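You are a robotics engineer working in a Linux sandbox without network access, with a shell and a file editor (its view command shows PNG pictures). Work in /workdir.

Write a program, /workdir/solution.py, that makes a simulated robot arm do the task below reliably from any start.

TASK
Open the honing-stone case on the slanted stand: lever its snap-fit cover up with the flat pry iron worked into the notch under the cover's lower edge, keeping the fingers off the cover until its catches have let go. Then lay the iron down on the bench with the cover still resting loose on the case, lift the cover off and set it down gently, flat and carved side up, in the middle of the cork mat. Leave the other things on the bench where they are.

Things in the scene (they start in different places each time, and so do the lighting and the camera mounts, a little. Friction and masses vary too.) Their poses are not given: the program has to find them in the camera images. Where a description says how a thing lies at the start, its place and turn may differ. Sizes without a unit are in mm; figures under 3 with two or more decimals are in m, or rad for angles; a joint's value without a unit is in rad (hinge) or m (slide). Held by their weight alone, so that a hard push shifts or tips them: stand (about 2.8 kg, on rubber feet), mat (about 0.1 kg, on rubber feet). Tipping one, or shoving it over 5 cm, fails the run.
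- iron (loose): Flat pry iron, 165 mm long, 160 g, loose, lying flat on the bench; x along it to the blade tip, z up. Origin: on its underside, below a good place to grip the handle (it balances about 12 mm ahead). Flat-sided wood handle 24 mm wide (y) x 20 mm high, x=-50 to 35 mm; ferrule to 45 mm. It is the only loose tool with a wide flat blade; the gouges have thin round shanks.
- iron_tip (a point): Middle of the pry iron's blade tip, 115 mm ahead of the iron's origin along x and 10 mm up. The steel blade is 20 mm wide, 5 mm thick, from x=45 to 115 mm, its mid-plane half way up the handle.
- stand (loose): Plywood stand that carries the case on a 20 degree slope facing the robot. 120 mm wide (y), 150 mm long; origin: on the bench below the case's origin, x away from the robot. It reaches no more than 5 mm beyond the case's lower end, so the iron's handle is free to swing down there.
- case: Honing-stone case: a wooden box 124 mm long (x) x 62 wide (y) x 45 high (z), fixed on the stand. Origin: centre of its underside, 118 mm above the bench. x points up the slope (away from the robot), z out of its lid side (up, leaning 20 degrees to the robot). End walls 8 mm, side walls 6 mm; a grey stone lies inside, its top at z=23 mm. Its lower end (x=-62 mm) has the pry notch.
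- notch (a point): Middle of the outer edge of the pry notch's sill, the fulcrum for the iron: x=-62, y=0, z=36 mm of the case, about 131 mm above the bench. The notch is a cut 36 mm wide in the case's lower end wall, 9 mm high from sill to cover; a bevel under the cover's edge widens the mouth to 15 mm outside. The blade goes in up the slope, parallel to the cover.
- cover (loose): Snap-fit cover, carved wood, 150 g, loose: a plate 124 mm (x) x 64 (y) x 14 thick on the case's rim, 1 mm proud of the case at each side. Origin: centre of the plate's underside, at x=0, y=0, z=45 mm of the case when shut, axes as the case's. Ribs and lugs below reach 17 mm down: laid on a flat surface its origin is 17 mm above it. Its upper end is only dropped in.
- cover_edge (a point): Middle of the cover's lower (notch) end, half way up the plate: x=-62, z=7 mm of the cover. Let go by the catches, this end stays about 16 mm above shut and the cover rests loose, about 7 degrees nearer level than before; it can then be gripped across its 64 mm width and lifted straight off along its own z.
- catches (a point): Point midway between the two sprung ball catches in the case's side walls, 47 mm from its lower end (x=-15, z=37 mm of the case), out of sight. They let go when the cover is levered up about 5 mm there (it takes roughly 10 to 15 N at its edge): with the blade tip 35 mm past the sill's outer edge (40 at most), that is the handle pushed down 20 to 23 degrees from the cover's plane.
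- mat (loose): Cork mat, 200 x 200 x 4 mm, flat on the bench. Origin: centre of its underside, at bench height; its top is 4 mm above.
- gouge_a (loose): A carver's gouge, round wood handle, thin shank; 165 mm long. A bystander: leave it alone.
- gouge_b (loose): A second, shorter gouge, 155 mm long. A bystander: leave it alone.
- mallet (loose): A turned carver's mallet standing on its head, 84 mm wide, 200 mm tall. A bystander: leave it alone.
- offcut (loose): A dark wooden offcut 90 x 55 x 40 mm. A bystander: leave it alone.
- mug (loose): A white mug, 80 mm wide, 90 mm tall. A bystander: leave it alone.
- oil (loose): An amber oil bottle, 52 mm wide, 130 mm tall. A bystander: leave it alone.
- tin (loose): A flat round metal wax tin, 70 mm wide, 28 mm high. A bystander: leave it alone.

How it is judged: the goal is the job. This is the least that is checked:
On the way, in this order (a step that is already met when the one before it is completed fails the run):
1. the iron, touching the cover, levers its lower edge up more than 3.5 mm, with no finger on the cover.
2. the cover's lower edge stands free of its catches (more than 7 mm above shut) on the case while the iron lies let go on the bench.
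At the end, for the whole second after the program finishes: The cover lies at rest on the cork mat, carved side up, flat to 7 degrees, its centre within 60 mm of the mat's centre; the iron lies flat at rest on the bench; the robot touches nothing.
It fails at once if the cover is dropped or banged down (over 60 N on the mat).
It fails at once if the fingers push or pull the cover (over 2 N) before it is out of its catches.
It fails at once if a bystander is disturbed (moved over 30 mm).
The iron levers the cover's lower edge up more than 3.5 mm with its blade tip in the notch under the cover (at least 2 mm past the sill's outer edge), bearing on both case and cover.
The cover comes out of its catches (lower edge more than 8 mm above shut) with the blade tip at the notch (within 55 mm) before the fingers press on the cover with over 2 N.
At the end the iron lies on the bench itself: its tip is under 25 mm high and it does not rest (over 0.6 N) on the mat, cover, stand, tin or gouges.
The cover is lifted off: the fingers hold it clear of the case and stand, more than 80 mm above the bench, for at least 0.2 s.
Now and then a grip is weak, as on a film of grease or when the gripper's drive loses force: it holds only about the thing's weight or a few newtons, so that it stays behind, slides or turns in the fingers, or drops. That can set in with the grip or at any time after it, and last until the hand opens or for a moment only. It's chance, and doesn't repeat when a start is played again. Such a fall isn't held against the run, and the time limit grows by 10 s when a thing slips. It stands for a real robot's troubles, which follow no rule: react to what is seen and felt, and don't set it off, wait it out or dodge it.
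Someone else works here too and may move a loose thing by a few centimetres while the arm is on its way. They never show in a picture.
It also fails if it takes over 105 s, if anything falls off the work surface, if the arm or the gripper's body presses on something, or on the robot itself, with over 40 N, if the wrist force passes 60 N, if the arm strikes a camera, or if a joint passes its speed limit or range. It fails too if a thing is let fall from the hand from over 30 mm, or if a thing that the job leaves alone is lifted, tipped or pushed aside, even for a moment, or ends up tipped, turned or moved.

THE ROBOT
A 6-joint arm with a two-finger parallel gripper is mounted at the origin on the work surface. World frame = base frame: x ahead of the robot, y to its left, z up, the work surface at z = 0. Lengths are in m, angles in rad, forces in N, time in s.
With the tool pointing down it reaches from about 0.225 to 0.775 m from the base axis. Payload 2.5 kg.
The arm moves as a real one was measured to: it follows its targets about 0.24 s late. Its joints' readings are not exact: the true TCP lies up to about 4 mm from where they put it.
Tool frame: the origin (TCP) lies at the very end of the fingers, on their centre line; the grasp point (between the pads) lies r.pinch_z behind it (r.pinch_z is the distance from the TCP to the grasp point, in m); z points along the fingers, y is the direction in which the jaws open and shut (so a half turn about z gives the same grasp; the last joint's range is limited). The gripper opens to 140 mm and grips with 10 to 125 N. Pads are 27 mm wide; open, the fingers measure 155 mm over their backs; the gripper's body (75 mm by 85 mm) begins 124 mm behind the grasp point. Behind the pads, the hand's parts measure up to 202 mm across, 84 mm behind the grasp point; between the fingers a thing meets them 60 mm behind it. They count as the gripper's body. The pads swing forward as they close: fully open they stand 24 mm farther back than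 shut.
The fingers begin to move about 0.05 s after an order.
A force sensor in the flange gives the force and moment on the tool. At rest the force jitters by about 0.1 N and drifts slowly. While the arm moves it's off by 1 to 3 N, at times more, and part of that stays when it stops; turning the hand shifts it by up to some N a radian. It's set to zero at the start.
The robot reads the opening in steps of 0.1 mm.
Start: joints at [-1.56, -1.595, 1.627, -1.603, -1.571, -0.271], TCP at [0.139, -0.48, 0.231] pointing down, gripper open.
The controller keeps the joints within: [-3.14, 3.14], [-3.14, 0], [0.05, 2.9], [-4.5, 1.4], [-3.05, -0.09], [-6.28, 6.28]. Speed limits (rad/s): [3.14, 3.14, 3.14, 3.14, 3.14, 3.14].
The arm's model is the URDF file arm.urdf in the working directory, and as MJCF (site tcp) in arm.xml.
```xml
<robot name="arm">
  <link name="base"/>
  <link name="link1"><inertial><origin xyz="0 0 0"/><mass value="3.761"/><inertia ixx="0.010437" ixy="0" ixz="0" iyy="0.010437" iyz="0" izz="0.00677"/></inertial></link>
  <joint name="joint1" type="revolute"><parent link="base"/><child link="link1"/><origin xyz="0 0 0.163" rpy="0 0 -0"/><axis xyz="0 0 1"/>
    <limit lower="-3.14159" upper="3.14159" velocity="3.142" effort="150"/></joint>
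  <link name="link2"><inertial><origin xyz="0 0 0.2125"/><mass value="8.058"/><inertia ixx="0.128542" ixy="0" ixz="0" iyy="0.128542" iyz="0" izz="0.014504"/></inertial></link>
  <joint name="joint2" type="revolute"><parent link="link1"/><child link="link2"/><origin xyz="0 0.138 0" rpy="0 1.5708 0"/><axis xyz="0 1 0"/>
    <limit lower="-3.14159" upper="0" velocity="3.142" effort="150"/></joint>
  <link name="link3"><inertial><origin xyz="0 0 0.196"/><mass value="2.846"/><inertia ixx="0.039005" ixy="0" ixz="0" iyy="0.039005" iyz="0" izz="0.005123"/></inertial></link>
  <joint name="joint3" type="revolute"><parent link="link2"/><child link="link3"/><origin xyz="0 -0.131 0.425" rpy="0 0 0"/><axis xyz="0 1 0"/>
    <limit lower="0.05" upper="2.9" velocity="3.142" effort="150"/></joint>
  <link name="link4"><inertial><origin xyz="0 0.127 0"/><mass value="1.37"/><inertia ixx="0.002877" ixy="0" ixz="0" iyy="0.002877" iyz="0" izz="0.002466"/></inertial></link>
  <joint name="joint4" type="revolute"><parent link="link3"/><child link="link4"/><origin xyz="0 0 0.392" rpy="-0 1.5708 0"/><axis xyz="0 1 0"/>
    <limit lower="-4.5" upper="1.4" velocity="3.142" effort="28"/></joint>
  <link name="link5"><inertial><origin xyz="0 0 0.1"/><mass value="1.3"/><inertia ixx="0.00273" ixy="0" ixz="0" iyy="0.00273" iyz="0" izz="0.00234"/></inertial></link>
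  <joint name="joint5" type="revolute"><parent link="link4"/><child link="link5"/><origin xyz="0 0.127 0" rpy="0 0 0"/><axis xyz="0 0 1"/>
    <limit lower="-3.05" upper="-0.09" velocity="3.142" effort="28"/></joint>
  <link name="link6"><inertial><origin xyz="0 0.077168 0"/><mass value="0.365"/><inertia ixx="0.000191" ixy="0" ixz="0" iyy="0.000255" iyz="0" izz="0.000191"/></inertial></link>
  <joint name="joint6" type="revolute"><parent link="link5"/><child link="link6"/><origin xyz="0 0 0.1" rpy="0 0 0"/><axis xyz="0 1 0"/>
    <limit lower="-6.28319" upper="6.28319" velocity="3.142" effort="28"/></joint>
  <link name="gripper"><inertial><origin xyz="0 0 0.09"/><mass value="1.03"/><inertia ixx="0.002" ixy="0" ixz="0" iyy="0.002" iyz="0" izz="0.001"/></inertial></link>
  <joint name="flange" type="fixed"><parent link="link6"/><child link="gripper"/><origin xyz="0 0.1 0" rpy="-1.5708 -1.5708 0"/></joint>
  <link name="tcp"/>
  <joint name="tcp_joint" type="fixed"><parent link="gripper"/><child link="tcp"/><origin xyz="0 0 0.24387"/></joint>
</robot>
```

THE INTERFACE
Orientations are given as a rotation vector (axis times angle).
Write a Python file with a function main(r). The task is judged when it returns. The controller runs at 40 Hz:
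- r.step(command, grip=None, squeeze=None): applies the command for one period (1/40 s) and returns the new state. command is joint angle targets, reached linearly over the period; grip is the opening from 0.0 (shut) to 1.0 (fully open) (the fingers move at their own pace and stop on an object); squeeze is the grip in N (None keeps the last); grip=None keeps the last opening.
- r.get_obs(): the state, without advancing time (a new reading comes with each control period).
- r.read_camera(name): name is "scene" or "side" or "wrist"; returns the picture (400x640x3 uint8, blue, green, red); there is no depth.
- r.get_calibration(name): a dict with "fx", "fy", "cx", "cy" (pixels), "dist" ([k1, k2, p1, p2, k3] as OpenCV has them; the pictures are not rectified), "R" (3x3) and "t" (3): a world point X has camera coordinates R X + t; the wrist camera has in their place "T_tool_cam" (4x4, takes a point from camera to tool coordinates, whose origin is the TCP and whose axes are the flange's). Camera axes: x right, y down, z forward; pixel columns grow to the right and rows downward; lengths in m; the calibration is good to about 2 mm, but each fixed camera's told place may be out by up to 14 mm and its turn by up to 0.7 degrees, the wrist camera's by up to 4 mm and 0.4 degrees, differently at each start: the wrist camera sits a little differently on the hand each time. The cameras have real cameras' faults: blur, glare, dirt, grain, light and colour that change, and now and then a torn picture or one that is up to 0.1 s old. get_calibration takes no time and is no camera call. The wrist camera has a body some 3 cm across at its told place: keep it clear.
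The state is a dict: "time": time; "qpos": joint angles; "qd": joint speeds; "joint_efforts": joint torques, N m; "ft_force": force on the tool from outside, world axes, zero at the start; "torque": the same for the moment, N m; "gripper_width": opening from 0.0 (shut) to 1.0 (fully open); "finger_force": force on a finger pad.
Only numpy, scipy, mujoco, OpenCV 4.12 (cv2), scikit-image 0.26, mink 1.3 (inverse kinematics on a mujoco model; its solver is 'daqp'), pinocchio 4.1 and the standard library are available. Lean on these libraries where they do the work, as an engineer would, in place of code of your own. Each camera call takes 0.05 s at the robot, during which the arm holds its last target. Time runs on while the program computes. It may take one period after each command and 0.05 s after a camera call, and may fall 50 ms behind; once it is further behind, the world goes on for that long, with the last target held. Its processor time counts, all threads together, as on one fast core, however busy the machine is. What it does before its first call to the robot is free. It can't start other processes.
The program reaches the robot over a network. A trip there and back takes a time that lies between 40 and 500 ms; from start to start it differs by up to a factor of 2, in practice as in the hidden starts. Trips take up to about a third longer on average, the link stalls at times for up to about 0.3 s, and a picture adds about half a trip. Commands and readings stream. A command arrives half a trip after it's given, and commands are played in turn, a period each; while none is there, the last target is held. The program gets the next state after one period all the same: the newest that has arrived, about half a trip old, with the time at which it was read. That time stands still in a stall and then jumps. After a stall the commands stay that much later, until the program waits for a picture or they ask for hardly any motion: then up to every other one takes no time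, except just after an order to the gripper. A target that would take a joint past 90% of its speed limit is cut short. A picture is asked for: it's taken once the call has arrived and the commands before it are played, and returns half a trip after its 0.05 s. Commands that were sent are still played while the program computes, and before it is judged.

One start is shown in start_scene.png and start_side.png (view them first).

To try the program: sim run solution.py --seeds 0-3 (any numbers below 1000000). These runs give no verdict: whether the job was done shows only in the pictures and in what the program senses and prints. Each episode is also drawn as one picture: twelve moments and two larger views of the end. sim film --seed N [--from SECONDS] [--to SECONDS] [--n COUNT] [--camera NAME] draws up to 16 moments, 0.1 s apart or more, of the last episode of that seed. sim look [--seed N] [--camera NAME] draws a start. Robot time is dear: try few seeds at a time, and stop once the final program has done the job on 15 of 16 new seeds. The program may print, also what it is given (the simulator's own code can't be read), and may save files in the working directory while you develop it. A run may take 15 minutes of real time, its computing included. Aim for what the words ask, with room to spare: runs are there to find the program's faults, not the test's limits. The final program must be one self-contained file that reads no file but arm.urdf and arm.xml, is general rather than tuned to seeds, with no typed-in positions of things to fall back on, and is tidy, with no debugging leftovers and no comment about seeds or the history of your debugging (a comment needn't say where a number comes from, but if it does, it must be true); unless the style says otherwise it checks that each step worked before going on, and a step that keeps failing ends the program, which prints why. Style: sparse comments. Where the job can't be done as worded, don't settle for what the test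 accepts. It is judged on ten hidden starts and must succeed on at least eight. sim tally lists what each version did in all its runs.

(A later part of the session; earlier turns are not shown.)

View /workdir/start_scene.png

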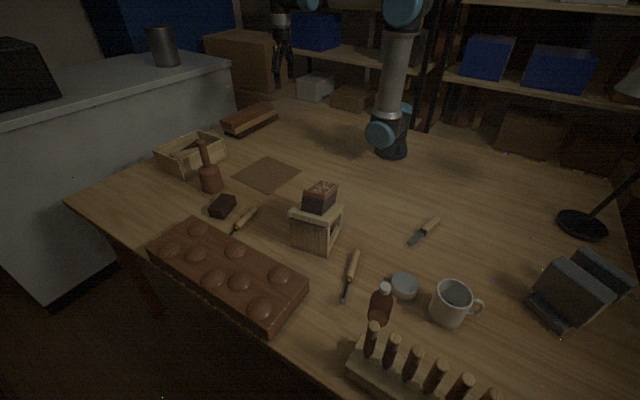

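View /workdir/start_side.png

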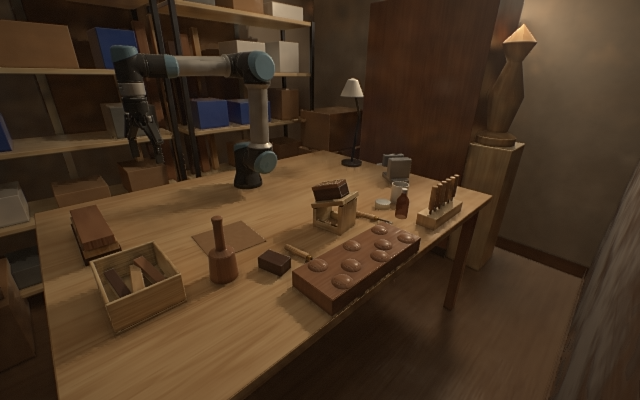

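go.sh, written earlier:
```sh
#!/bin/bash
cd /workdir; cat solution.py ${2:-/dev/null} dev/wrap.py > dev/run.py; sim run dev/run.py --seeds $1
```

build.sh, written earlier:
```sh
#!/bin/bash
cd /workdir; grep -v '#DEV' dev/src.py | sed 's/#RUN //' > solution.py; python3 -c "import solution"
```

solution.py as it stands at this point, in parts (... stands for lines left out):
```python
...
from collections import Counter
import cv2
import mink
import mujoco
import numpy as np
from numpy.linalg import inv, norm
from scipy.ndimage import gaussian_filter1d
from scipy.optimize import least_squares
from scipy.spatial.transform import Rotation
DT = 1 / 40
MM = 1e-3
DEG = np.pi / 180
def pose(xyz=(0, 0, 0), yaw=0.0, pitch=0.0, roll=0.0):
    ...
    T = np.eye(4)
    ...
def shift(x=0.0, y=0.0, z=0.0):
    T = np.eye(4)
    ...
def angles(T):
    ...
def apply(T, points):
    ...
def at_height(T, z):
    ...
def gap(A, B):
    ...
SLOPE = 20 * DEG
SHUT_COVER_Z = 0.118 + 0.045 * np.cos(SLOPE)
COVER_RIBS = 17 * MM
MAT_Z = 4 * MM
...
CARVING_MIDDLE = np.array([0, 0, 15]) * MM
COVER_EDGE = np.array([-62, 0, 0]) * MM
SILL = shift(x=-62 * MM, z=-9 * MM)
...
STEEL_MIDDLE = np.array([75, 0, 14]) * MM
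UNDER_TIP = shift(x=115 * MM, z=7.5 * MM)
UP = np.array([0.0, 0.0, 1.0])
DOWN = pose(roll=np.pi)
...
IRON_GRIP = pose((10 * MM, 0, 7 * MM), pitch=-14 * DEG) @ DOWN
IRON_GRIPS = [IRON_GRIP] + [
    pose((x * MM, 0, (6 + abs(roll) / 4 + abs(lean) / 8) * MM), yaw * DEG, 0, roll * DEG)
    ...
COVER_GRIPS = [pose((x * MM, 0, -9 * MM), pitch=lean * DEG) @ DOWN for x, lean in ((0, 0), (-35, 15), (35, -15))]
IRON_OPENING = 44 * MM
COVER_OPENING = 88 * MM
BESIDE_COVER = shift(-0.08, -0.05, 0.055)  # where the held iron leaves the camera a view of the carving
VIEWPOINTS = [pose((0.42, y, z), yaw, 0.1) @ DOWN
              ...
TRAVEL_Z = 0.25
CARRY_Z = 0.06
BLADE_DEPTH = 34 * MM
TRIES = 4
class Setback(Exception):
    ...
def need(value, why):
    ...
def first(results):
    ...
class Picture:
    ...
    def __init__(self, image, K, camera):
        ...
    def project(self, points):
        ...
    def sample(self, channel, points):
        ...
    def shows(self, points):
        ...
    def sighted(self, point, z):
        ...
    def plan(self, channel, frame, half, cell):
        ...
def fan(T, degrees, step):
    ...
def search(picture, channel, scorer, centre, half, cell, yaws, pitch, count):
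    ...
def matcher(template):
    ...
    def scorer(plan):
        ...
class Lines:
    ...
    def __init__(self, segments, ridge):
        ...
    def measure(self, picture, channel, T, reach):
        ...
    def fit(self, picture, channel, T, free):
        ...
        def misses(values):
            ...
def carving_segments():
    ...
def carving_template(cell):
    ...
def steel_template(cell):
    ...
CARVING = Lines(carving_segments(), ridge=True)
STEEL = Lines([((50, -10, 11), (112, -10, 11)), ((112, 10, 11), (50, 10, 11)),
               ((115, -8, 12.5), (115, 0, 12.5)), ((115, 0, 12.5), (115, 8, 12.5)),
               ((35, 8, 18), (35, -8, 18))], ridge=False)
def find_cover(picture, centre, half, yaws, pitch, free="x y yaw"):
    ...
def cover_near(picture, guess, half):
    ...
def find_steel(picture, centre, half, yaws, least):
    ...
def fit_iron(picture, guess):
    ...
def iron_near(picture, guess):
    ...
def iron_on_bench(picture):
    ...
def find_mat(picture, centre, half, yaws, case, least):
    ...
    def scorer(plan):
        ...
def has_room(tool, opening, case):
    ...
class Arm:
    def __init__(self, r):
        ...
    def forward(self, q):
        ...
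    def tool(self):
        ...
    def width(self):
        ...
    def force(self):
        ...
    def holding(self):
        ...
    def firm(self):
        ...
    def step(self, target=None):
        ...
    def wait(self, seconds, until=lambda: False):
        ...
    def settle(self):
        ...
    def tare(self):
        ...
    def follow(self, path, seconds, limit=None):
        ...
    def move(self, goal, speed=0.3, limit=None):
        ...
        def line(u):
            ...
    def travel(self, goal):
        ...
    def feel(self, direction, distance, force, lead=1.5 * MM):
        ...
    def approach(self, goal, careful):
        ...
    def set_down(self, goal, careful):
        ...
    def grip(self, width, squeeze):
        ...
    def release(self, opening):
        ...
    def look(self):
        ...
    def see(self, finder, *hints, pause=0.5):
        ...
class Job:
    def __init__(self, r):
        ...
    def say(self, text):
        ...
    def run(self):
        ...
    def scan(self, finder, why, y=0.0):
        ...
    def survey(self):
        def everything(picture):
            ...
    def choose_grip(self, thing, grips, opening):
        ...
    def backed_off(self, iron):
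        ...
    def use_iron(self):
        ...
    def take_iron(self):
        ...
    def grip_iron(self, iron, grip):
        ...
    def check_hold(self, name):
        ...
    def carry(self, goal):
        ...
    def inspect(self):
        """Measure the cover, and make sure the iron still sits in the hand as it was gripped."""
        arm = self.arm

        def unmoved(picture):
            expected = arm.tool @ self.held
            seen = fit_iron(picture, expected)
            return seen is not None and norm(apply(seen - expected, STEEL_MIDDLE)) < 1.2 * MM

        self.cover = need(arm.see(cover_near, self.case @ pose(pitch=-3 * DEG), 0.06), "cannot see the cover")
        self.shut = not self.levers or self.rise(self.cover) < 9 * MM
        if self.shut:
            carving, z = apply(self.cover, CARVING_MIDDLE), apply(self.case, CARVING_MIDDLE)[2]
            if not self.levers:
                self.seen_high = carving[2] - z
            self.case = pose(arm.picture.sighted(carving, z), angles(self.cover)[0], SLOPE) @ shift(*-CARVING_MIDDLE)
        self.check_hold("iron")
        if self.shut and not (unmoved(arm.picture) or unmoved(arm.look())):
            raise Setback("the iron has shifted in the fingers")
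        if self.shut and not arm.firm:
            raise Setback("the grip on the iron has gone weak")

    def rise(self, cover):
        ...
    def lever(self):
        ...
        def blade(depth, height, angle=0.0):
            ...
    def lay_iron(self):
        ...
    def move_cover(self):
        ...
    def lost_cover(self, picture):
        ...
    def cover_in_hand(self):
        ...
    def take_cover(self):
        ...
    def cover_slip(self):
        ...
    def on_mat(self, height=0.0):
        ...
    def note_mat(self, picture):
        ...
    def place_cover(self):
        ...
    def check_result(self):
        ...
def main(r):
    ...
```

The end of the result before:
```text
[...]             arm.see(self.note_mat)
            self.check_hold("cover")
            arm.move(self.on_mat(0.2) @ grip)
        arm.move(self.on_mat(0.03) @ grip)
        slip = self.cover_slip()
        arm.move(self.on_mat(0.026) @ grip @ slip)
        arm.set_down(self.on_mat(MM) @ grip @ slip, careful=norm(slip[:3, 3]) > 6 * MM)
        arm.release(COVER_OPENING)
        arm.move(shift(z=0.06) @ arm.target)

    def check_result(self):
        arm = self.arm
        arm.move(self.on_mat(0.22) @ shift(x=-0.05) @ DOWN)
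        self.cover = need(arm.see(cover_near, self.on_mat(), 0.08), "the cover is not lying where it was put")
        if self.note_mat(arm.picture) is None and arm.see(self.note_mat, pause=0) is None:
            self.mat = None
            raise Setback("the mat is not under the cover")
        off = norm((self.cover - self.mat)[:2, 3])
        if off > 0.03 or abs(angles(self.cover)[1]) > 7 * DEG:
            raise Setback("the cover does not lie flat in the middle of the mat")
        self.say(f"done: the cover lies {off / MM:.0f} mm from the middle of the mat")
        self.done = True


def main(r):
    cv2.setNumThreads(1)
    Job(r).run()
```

```bash
cd /workdir && sim run solution.py --seeds 100-107 | tee data/final1.txt | grep -v -E 'printed'
```

```text
seed 100: ran (57.52 s, 0.42 s of it while the program computed)
  peaks (forces smoothed over 0.04 s; joint_speed as a share of its limit): {'wrist_N': 16.55, 'joint_speed': 0.38}
      2.9 s: found the case, the iron and the mat
      9.8 s: gripped the iron
     28.4 s: the cover is loose
     37.5 s: laid the iron down
     43.1 s: gripped the cover
     56.1 s: done: the cover lies 6 mm from the middle of the mat
seed 101: ran (55.4 s, 0.31 s of it while the program computed)
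  peaks (forces smoothed over 0.04 s; joint_speed as a share of its limit): {'wrist_N': 7.42, 'joint_speed': 0.38}
      2.9 s: found the case, the iron and the mat
      9.8 s: gripped the iron
     28.3 s: the cover is loose
     35.7 s: laid the iron down
     41.3 s: gripped the cover
     54.0 s: done: the cover lies 3 mm from the middle of the mat
seed 102: ran (78.24 s, 0.41 s of it while the program computed)
  peaks (forces smoothed over 0.04 s; joint_speed as a share of its limit): {'wrist_N': 15.17, 'joint_speed': 0.38}; upsets: ['iron was moved 26 mm at 5.2 s']
      2.8 s: found the case, the iron and the mat
      9.5 s: gripped the iron
     23.3 s: laid the iron down
     23.3 s: the iron has shifted in the fingers
     27.4 s: gripped the iron
     41.2 s: laid the iron down
     41.2 s: the iron has shifted in the fingers
     45.3 s: gripped the iron
     59.0 s: laid the iron down
     59.0 s: the iron has shifted in the fingers
     63.1 s: gripped the iron
     76.9 s: laid the iron down
     76.9 s: the iron has shifted in the fingers
     76.9 s: giving up, use_iron keeps failing: the iron has shifted in the fingers
seed 103: ran (56.52 s, 0.37 s of it while the program computed)
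  peaks (forces smoothed over 0.04 s; joint_speed as a share of its limit): {'wrist_N': 12.98, 'joint_speed': 0.5}; upsets: ['iron was moved 18 mm at 5.0 s']
      2.9 s: found the case, the iron and the mat
      9.5 s: gripped the iron
     28.1 s: the cover is loose
     37.2 s: laid the iron down
     42.6 s: gripped the cover
     55.1 s: done: the cover lies 9 mm from the middle of the mat
seed 104: ran (54.29 s, 0.22 s of it while the program computed)
  peaks (forces smoothed over 0.04 s; joint_speed as a share of its limit): {'wrist_N': 11.94, 'joint_speed': 0.39}
      2.8 s: found the case, the iron and the mat
      9.2 s: gripped the iron
     26.9 s: the cover is loose
     35.4 s: laid the iron down
     40.7 s: gripped the cover
     53.0 s: done: the cover lies 12 mm from the middle of the mat
seed 105: ran (55.25 s, 0.26 s of it while the program computed)
  peaks (forces smoothed over 0.04 s; joint_speed as a share of its limit): {'wrist_N': 11.71, 'joint_speed': 0.39}; upsets: ['iron was moved 29 mm at 5.2 s']
      2.8 s: found the case, the iron and the mat
      9.3 s: gripped the iron
     27.5 s: the cover is loose
     36.2 s: laid the iron down
     41.4 s: gripped the cover
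     53.9 s: done: the cover lies 4 mm from the middle of the mat
seed 106: ran (70.97 s, 0.2 s of it while the program computed)
  peaks (forces smoothed over 0.04 s; joint_speed as a share of its limit): {'wrist_N': 14.56, 'joint_speed': 0.38}
      2.8 s: found the case, the iron and the mat
      9.5 s: gripped the iron
     22.6 s: laid the iron down
     22.6 s: the grip on the iron has gone weak
     26.5 s: gripped the iron
     43.9 s: the cover is loose
     52.1 s: laid the iron down
     57.4 s: gripped the cover
     69.6 s: done: the cover lies 1 mm from the middle of the mat
seed 107: ran (69.01 s, 0.41 s of it while the program computed)
  peaks (forces smoothed over 0.04 s; joint_speed as a share of its limit): {'wrist_N': 11.16, 'joint_speed': 0.46}
      2.8 s: found the case, the iron and the mat
      9.5 s: gripped the iron
     10.9 s: the iron has slipped out of the fingers
     22.9 s: gripped the iron
     40.9 s: the cover is loose
     49.5 s: laid the iron down
     54.9 s: gripped the cover
     67.7 s: done: the cover lies 1 mm from the middle of the mat
seed 100 drawn, picture: /workdir/pics/film_47_100.png
seed 101 drawn, picture: /workdir/pics/film_47_101.png
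seed 102 drawn, picture: /workdir/pics/film_47_102.png
seed 103 drawn, picture: /workdir/pics/film_47_103.png
seed 104 drawn, picture: /workdir/pics/film_47_104.png
seed 105 drawn, picture: /workdir/pics/film_47_105.png
seed 106 drawn, picture: /workdir/pics/film_47_106.png
seed 107 drawn, picture: /workdir/pics/film_47_107.png
8 run
```

```bash
cd /workdir && echo "TRIES = 1" > dev/once.py && dev/go.sh 102 dev/once.py | tee data/o3.txt; L=$(grep log data/o3.txt | awk '{print $2}'); python3 - <<E
import cv2,numpy as np,pickle
d=pickle.load(open('$L','rb')); o=[]
for k in (2,3,4,5):
    im=d['pics'][k][1][30:260,300:410]; im=cv2.resize(im,None,fx=2.1,fy=2.1,interpolation=2); f=im.astype('f4')
    g=(f[...,0]-f[...,2])/(f[...,0]+f[...,2]+10)
    o+=[im,cv2.cvtColor(np.clip(200+g*350,0,255).astype('u1'),cv2.COLOR_GRAY2BGR)]
cv2.imwrite('data/m.png',np.hstack(o))
E
```

View /workdir/data/m.png

```text
seed 102: ran (24.77 s, 0.19 s of it while the program computed)
  peaks (forces smoothed over 0.04 s; joint_speed as a share of its limit): {'wrist_N': 13.54, 'joint_speed': 0.38}; upsets: ['iron was moved 26 mm at 5.0 s']
  printed:
    log data/r_221819965.pkl
       cover True 0.56 1.0 [0.6285 0.0027 0.1744] [-5.1 20.  -0. ]
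       steel [0.91, 0.56, 0.55, 0.52]
       way [ 0.63 -0.03]
       fit [1. 1. 1. 1. 1.] [0.5246 0.2287 0.    ] [-20.4  -0.    0. ]
       mat [(0.117, [0.443, -0.261], 14), (0.085, [0.278, -0.06], 0), (0.066, [0.69, -0.056], 0)]
      2.8 s: found the case, the iron and the mat
       steel [0.9, 0.59, 0.51, 0.45]
       fit [1.   1.   1.   1.   0.67] [0.4995 0.2403 0.    ] [-20.4  -0.    0. ]
       steel [0.91, 0.55, 0.48, 0.46]
       fit [0.9  1.   1.   1.   0.67] [0.4993 0.2406 0.    ] [-20.3  -0.    0. ]
      9.3 s: gripped the iron
       steel [0.91, 0.51, 0.49, 0.45]
       fit [0.9  1.   0.   0.   0.67] [0.5017 0.2394 0.    ] [-20.1  -0.    0. ]
       cover True 0.51 1.0 [0.6296 0.0042 0.1715] [-5.1 20.1  0. ]
       rise -0.0029 True
       fit [1. 1. 1. 1. 0.] [ 0.5331 -0.0379  0.1844] [-5.7 20.   0. ]
       inhand [-2.2  0.4  0.8] 98.00033476043609
       fit [1. 1. 1. 1. 0.] [ 0.5331 -0.0379  0.1844] [-5.6 20.   0. ]
       inhand [-2.2  0.4  0.8] 98.00031143364322
       felt 0.007906884903010763
       steel [0.88, 0.5, 0.45, 0.45]
       fit [0.7 1.  1.  1.  1. ] [0.4971 0.2406 0.    ] [-20.2  -0.    0. ]
     23.4 s: laid the iron down
     23.4 s: the iron has shifted in the fingers
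     23.4 s: giving up, use_iron keeps failing: the iron has shifted in the fingers
seed 102 drawn, picture: /workdir/pics/film_48_102.png
1 run
```

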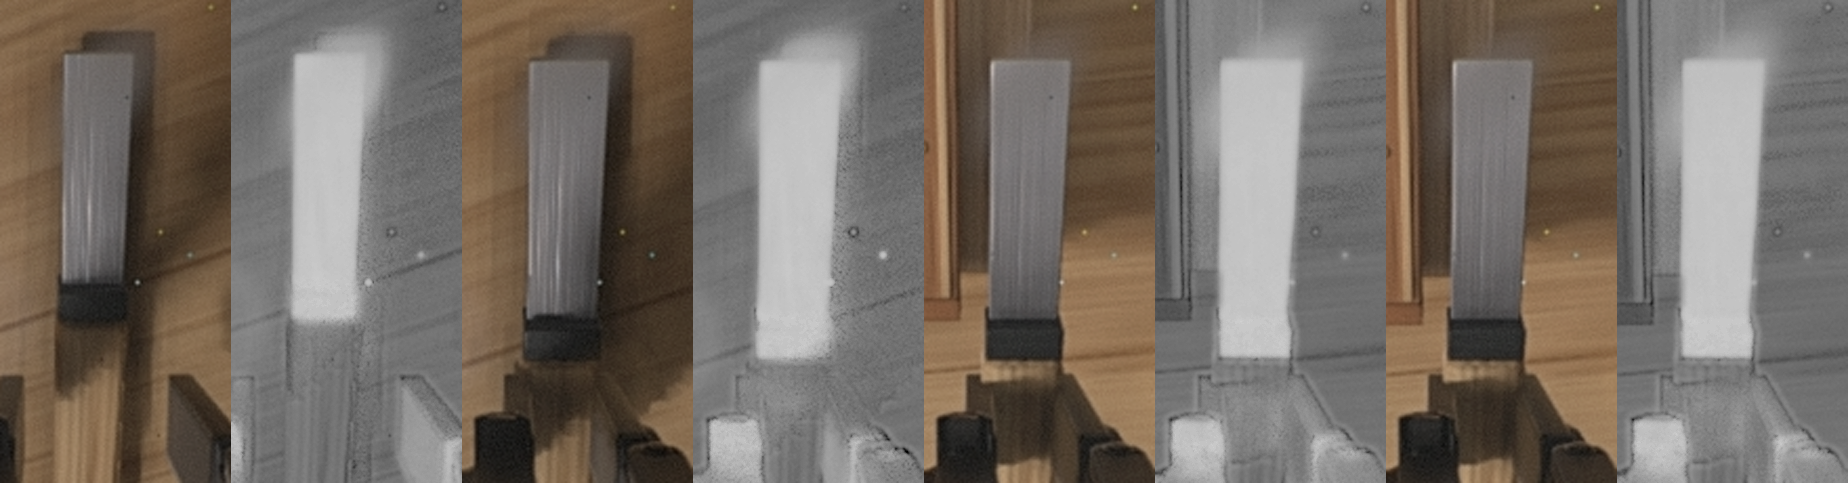

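```bash
cd /workdir && sed -i 's/STEEL_MIDDLE)) < 1.2 \* MM/STEEL_MIDDLE)) < 3.5 * MM/; s/"""Measure the cover, and make sure the iron still sits in the hand as it was gripped."""/"""Measure the cover and check the iron in the hand; a shift too small to see is felt at the notch."""/' dev/src.py && dev/build.sh && grep -n '3.5 \* MM' solution.py && sim run solution.py --seeds 102 | grep -v printed && sim run solution.py --seeds 200-207 | tee data/final2.txt | grep -v -E 'printed'
```

```text
687:            return seen is not None and norm(apply(seen - expected, STEEL_MIDDLE)) < 3.5 * MM
seed 102: ran (55.05 s, 0.21 s of it while the program computed)
  peaks (forces smoothed over 0.04 s; joint_speed as a share of its limit): {'wrist_N': 14.94, 'joint_speed': 0.39}; upsets: ['iron was moved 26 mm at 5.0 s']
      2.8 s: found the case, the iron and the mat
      9.3 s: gripped the iron
     27.4 s: the cover is loose
     36.0 s: laid the iron down
     41.4 s: gripped the cover
     53.7 s: done: the cover lies 7 mm from the middle of the mat
seed 102 drawn, picture: /workdir/pics/film_49_102.png
1 run
seed 200: ran (60.63 s, 0.26 s of it while the program computed)
  peaks (forces smoothed over 0.04 s; joint_speed as a share of its limit): {'wrist_N': 13.25, 'joint_speed': 0.4}
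      2.9 s: found the case, the iron and the mat
      9.7 s: gripped the iron
     31.1 s: the cover is loose
     40.5 s: laid the iron down
     46.1 s: gripped the cover
     59.2 s: done: the cover lies 5 mm from the middle of the mat
seed 201: ran (55.36 s, 0.23 s of it while the program computed)
  peaks (forces smoothed over 0.04 s; joint_speed as a share of its limit): {'wrist_N': 13.98, 'joint_speed': 0.42}
      2.8 s: found the case, the iron and the mat
      9.5 s: gripped the iron
     27.3 s: the cover is loose
     36.1 s: laid the iron down
     41.6 s: gripped the cover
     54.0 s: done: the cover lies 11 mm from the middle of the mat
seed 202: ran (54.03 s, 0.2 s of it while the program computed)
  peaks (forces smoothed over 0.04 s; joint_speed as a share of its limit): {'wrist_N': 12.78, 'joint_speed': 0.38}
      2.8 s: found the case, the iron and the mat
      9.2 s: gripped the iron
     26.8 s: the cover is loose
     35.2 s: laid the iron down
     40.5 s: gripped the cover
     52.7 s: done: the cover lies 6 mm from the middle of the mat
seed 203: ran (61.21 s, 0.21 s of it while the program computed)
  peaks (forces smoothed over 0.04 s; joint_speed as a share of its limit): {'wrist_N': 12.5, 'joint_speed': 0.45}; upsets: ['iron was moved 23 mm at 5.5 s']
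      2.9 s: found the case, the iron and the mat
      9.8 s: gripped the iron
     31.5 s: the cover is loose
     40.8 s: laid the iron down
     46.5 s: gripped the cover
     59.8 s: done: the cover lies 4 mm from the middle of the mat
seed 204: ran (56.27 s, 0.16 s of it while the program computed)
  peaks (forces smoothed over 0.04 s; joint_speed as a share of its limit): {'wrist_N': 13.35, 'joint_speed': 0.38}
      2.9 s: found the case, the iron and the mat
      9.3 s: gripped the iron
     27.8 s: the cover is loose
     36.8 s: laid the iron down
     42.2 s: gripped the cover
     54.9 s: done: the cover lies 8 mm from the middle of the mat
seed 205: ran (56.31 s, 0.17 s of it while the program computed)
  peaks (forces smoothed over 0.04 s; joint_speed as a share of its limit): {'wrist_N': 18.11, 'joint_speed': 0.39}; upsets: ['iron was moved 21 mm at 5.6 s']
      3.3 s: found the case, the iron and the mat
      9.9 s: gripped the iron
     27.6 s: the cover is loose
     36.4 s: laid the iron down
     42.0 s: gripped the cover
     54.9 s: done: the cover lies 5 mm from the middle of the mat
seed 206: ran (56.03 s, 0.3 s of it while the program computed)
  peaks (forces smoothed over 0.04 s; joint_speed as a share of its limit): {'wrist_N': 12.58, 'joint_speed': 0.38}; upsets: ['iron was moved 22 mm at 5.4 s']
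      2.9 s: found the case, the iron and the mat
      9.5 s: gripped the iron
     27.8 s: the cover is loose
     36.8 s: laid the iron down
     42.3 s: gripped the cover
     54.7 s: done: the cover lies 6 mm from the middle of the mat
seed 207: ran (55.37 s, 0.27 s of it while the program computed)
  peaks (forces smoothed over 0.04 s; joint_speed as a share of its limit): {'wrist_N': 12.56, 'joint_speed': 0.44}; upsets: ['iron was moved 16 mm at 4.6 s']
      2.8 s: found the case, the iron and the mat
      9.3 s: gripped the iron
     27.5 s: the cover is loose
     36.4 s: laid the iron down
     41.7 s: gripped the cover
     54.0 s: done: the cover lies 4 mm from the middle of the mat
seed 200 drawn, picture: /workdir/pics/film_57_200.png
seed 201 drawn, picture: /workdir/pics/film_57_201.png
seed 202 drawn, picture: /workdir/pics/film_57_202.png
seed 203 drawn, picture: /workdir/pics/film_57_203.png
seed 204 drawn, picture: /workdir/pics/film_57_204.png
seed 205 drawn, picture: /workdir/pics/film_57_205.png
seed 206 drawn, picture: /workdir/pics/film_57_206.png
seed 207 drawn, picture: /workdir/pics/film_57_207.png
8 run
```

```bash
cd /workdir && sim run solution.py --seeds 208-215 | tee data/final3.txt | grep -v -E 'printed|drawn'; python3 - <<'E'
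import cv2,numpy as np,glob
for name,seeds in (('a',range(200,208)),('b',range(208,216))):
    rows=[]
    for s in seeds:
        im=cv2.imread(glob.glob(f'pics/film_*_{s}.png')[0]); t=im[0:225,0:300]; e=im[450:675,900:1200]
        t=cv2.resize(t[50:200,40:260],(440,300)); e=cv2.resize(e[50:200,40:260],(440,300))
        w=cv2.resize(im[675:,:600],(400,300)); sd=cv2.resize(im[825:1075,700:1100],(480,300))
        r=np.hstack([t,e,w,sd]); cv2.putText(r,str(s),(5,25),0,.9,(0,255,0),2); rows.append(cv2.resize(r,None,fx=.82,fy=.82))
    cv2.imwrite(f'data/end_{name}.png',np.vstack(rows))
E
```

View /workdir/data/end_a.png

View /workdir/data/end_b.png

```text
seed 208: ran (73.55 s, 0.34 s of it while the program computed)
  peaks (forces smoothed over 0.04 s; joint_speed as a share of its limit): {'wrist_N': 16.28, 'joint_speed': 0.38}
      2.8 s: found the case, the iron and the mat
      9.3 s: gripped the iron
     25.0 s: laid the iron down
     25.0 s: the blade does not go into the notch
     29.1 s: gripped the iron
     46.1 s: the cover is loose
     54.4 s: laid the iron down
     59.8 s: gripped the cover
     72.2 s: done: the cover lies 5 mm from the middle of the mat
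seed 209: ran (67.84 s, 0.28 s of it while the program computed)
  peaks (forces smoothed over 0.04 s; joint_speed as a share of its limit): {'wrist_N': 12.69, 'joint_speed': 0.49}
      2.8 s: found the case, the iron and the mat
      9.2 s: gripped the iron
     10.6 s: the iron has slipped out of the fingers
     22.6 s: gripped the iron
     40.3 s: the cover is loose
     48.7 s: laid the iron down
     54.2 s: gripped the cover
     66.5 s: done: the cover lies 3 mm from the middle of the mat
seed 210: ran (54.27 s, 0.15 s of it while the program computed)
  peaks (forces smoothed over 0.04 s; joint_speed as a share of its limit): {'wrist_N': 12.9, 'joint_speed': 0.38}; upsets: ['iron was moved 23 mm at 5.5 s']
      3.3 s: found the case, the iron and the mat
      9.6 s: gripped the iron
     27.5 s: the cover is loose
     35.3 s: laid the iron down
     40.5 s: gripped the cover
     52.9 s: done: the cover lies 6 mm from the middle of the mat
seed 211: ran (67.83 s, 0.31 s of it while the program computed)
  peaks (forces smoothed over 0.04 s; joint_speed as a share of its limit): {'wrist_N': 14.99, 'joint_speed': 0.51}; upsets: ['iron was moved 22 mm at 5.1 s']
      2.8 s: found the case, the iron and the mat
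      9.2 s: gripped the iron
     10.7 s: the iron has slipped out of the fingers
     22.9 s: gripped the iron
     40.4 s: the cover is loose
     49.1 s: laid the iron down
     54.3 s: gripped the cover
     66.5 s: done: the cover lies 7 mm from the middle of the mat
seed 212: ran (52.85 s, 0.17 s of it while the program computed)
  peaks (forces smoothed over 0.04 s; joint_speed as a share of its limit): {'wrist_N': 11.62, 'joint_speed': 0.38}
      2.8 s: found the case, the iron and the mat
      9.2 s: gripped the iron
     26.4 s: the cover is loose
     34.1 s: laid the iron down
     39.6 s: gripped the cover
     51.5 s: done: the cover lies 6 mm from the middle of the mat
seed 213: ran (66.61 s, 0.34 s of it while the program computed)
  peaks (forces smoothed over 0.04 s; joint_speed as a share of its limit): {'wrist_N': 11.59, 'joint_speed': 0.38}
      2.8 s: found the case, the iron and the mat
      9.2 s: gripped the iron
     10.6 s: the iron has slipped out of the fingers
     22.2 s: gripped the iron
     39.7 s: the cover is loose
     48.1 s: laid the iron down
     53.3 s: gripped the cover
     65.3 s: done: the cover lies 3 mm from the middle of the mat
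seed 214: ran (56.36 s, 0.22 s of it while the program computed)
  peaks (forces smoothed over 0.04 s; joint_speed as a share of its limit): {'wrist_N': 15.68, 'joint_speed': 0.39}; upsets: ['iron was moved 24 mm at 4.9 s']
      2.8 s: found the case, the iron and the mat
      9.3 s: gripped the iron
     29.8 s: the cover is loose
     37.9 s: laid the iron down
     43.0 s: gripped the cover
     55.0 s: done: the cover lies 8 mm from the middle of the mat
seed 215: ran (52.91 s, 0.28 s of it while the program computed)
  peaks (forces smoothed over 0.04 s; joint_speed as a share of its limit): {'wrist_N': 12.25, 'joint_speed': 0.38}; upsets: ['iron was moved 25 mm at 4.9 s']
      2.8 s: found the case, the iron and the mat
      9.4 s: gripped the iron
     26.2 s: the cover is loose
     34.0 s: laid the iron down
     39.4 s: gripped the cover
     51.6 s: done: the cover lies 9 mm from the middle of the mat
8 run
```

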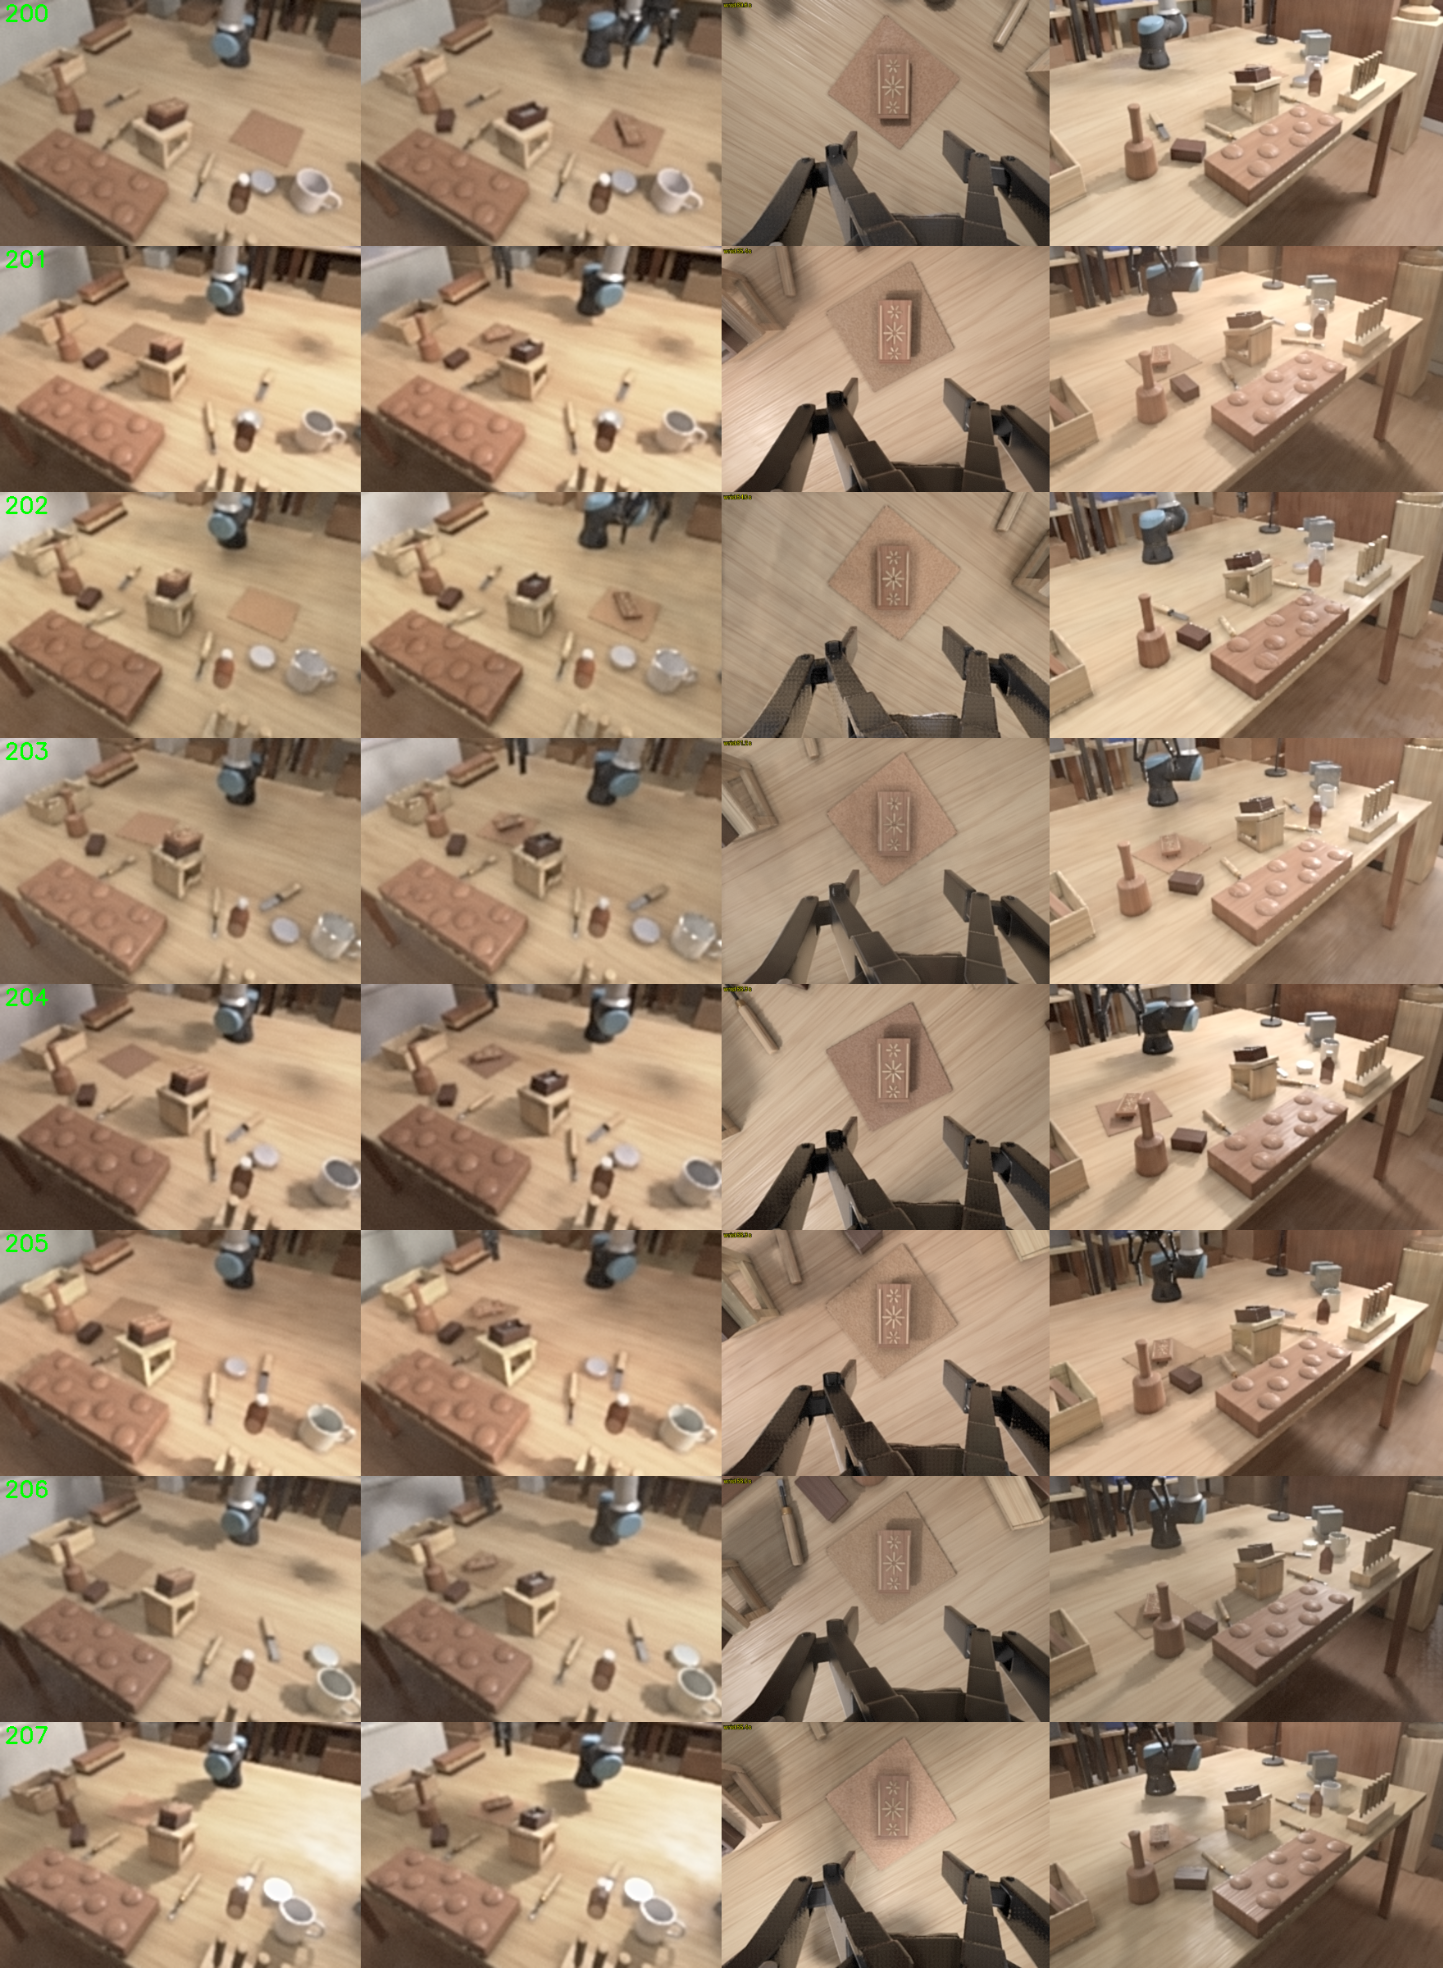

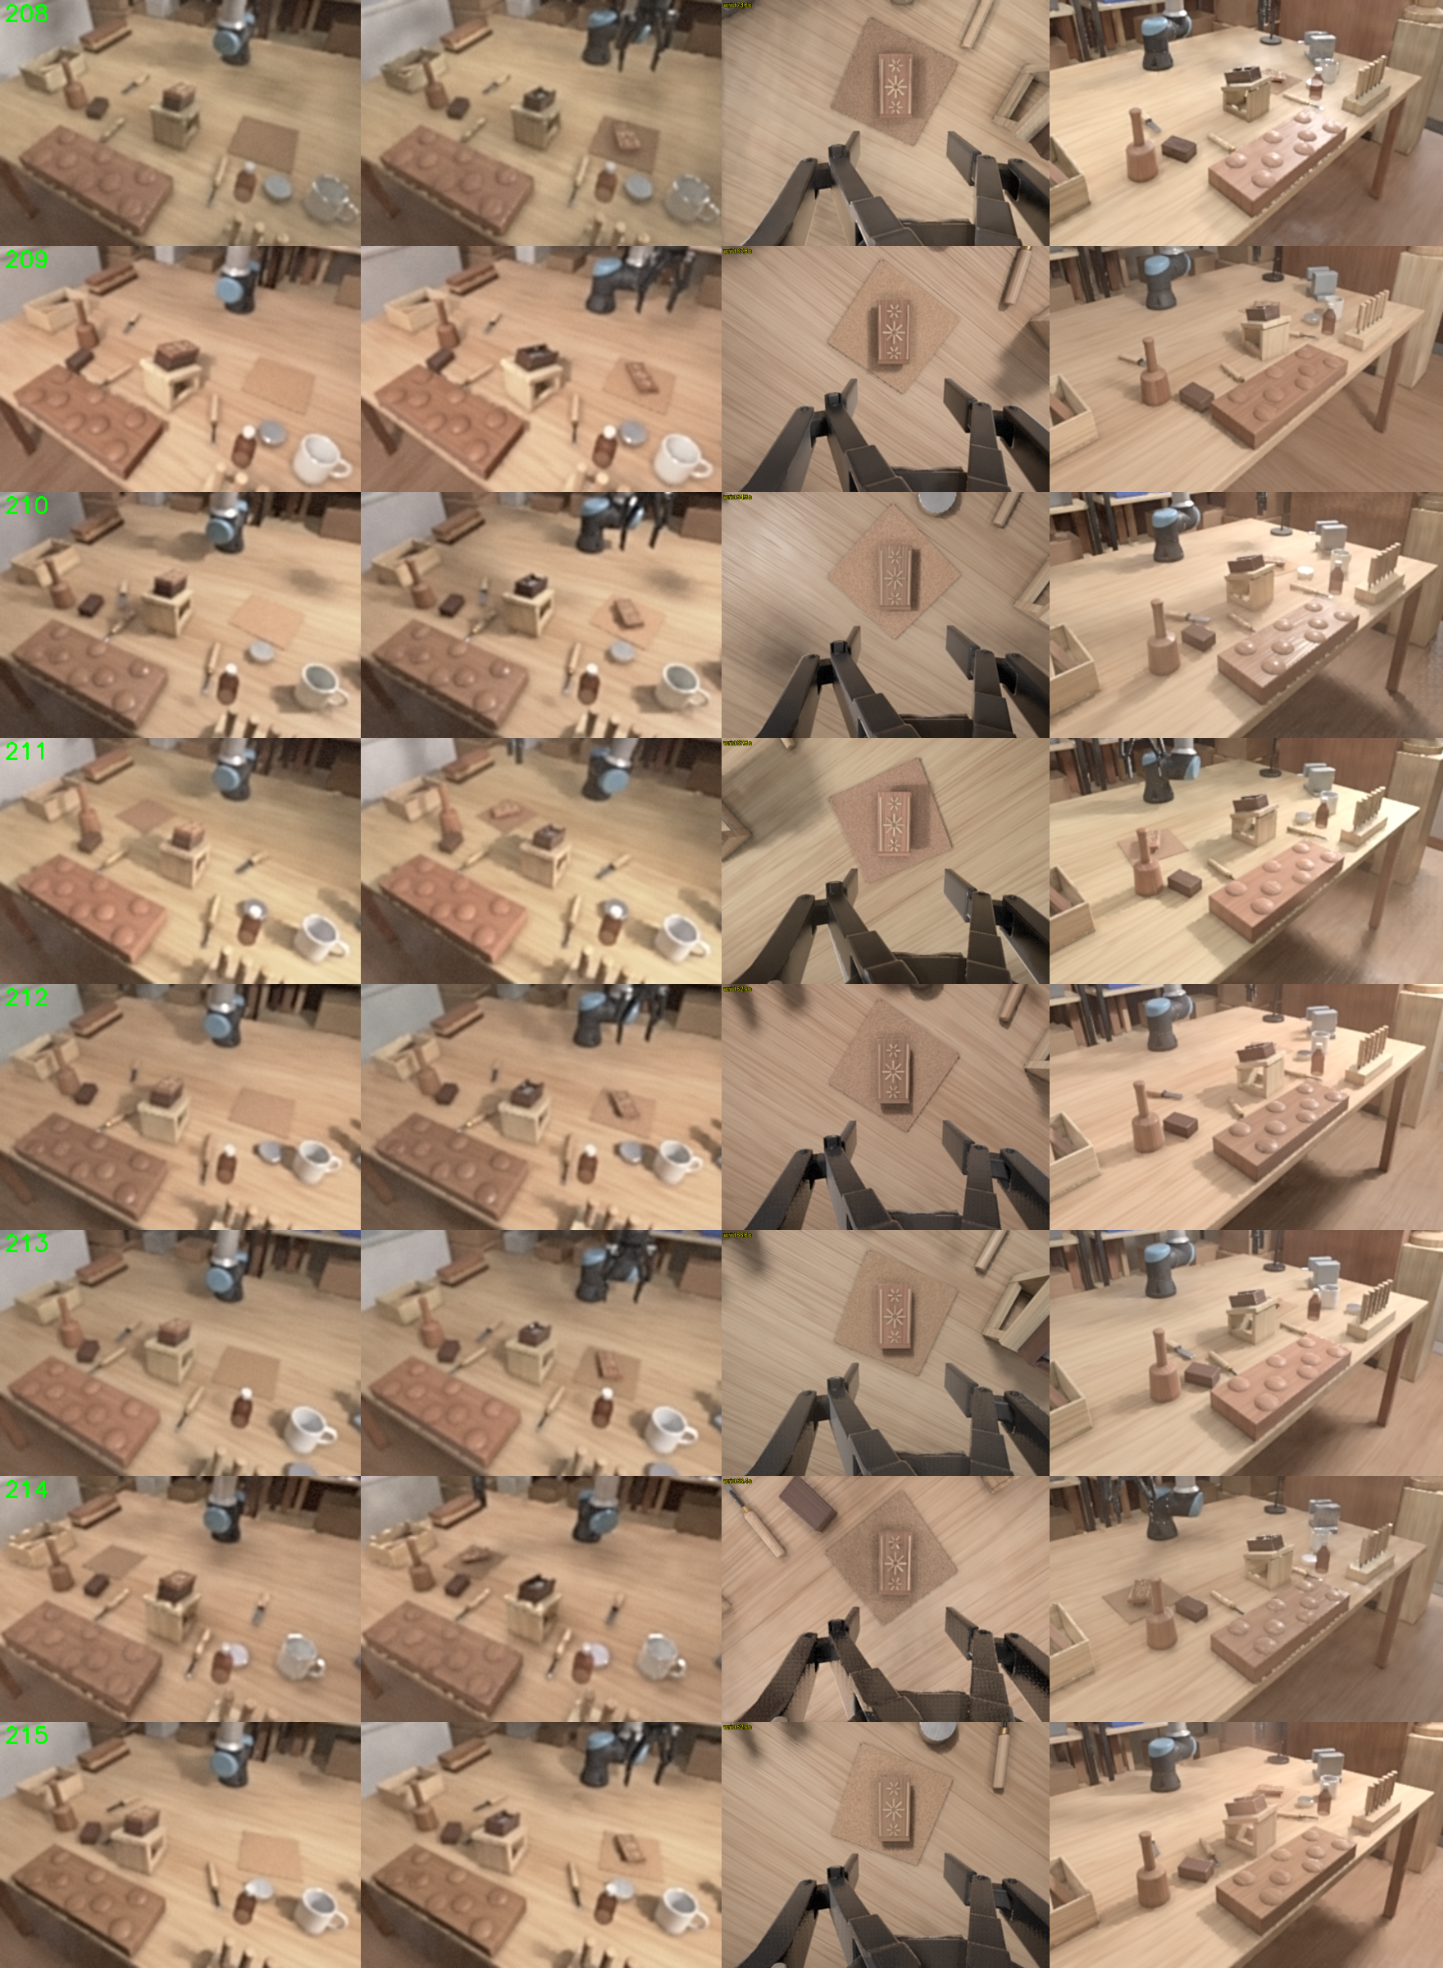

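```bash
cd /workdir && grep -n -i -E 'DEV|RUN |seed|pickle|open\(' solution.py; grep -n 'print' solution.py; wc -l solution.py; sim tally | tail -45
```

```text
134:        """Square view straight onto a frame's xy plane: columns run along x, rows along y."""
435:        """Run through path(0..1), starting and stopping smoothly; gives up if the force passes limit."""
554:        print(f"{self.arm.state['time']:5.1f} s: {text}")
865 solution.py
versions 1-10: 23 runs
version 11, dev/f_24.py: 1 runs, on seeds 24; peak wrist force 61 N, highest fall 22 mm, largest shift of a thing to be left alone 0 mm
version 12, dev/f_25.py: 1 runs, on seeds 25; peak wrist force 13 N, highest fall 105 mm, largest shift of a thing to be left alone 0 mm
version 13, dev/f_23.py: 1 runs, on seeds 23; peak wrist force 16 N, highest fall 41 mm, largest shift of a thing to be left alone 0 mm
version 14, dev/f_23.py: 1 runs, on seeds 23; peak wrist force 19 N, highest fall 32 mm, largest shift of a thing to be left alone 0 mm
version 15, dev/f_21.py: 1 runs, on seeds 21; peak wrist force 13 N, highest fall 83 mm, largest shift of a thing to be left alone 0 mm
version 16, dev/f_24.py: 1 runs, on seeds 24; peak wrist force 19 N, highest fall 23 mm, largest shift of a thing to be left alone 0 mm
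version 17, dev/run.py: 1 runs, on seeds 21; peak wrist force 13 N, highest fall 1 mm, largest shift of a thing to be left alone 0 mm
version 18, dev/f_24.py: 1 runs, on seeds 24; peak wrist force 20 N, highest fall 21 mm, largest shift of a thing to be left alone 0 mm
version 19, dev/run.py: 8 runs, on seeds 30-37; peak wrist force 20 N, highest fall 0 mm, largest shift of a thing to be left alone 0 mm
version 20, solution.py: 8 runs, on seeds 100-107; peak wrist force 17 N, highest fall 0 mm, largest shift of a thing to be left alone 0 mm
version 21, dev/run.py: 1 runs, on seeds 102; peak wrist force 14 N, highest fall 0 mm, largest shift of a thing to be left alone 0 mm
version 22, solution.py as it stands: 17 runs, on seeds 102,200-215; peak wrist force 18 N, highest fall 0 mm, largest shift of a thing to be left alone 0 mm
```

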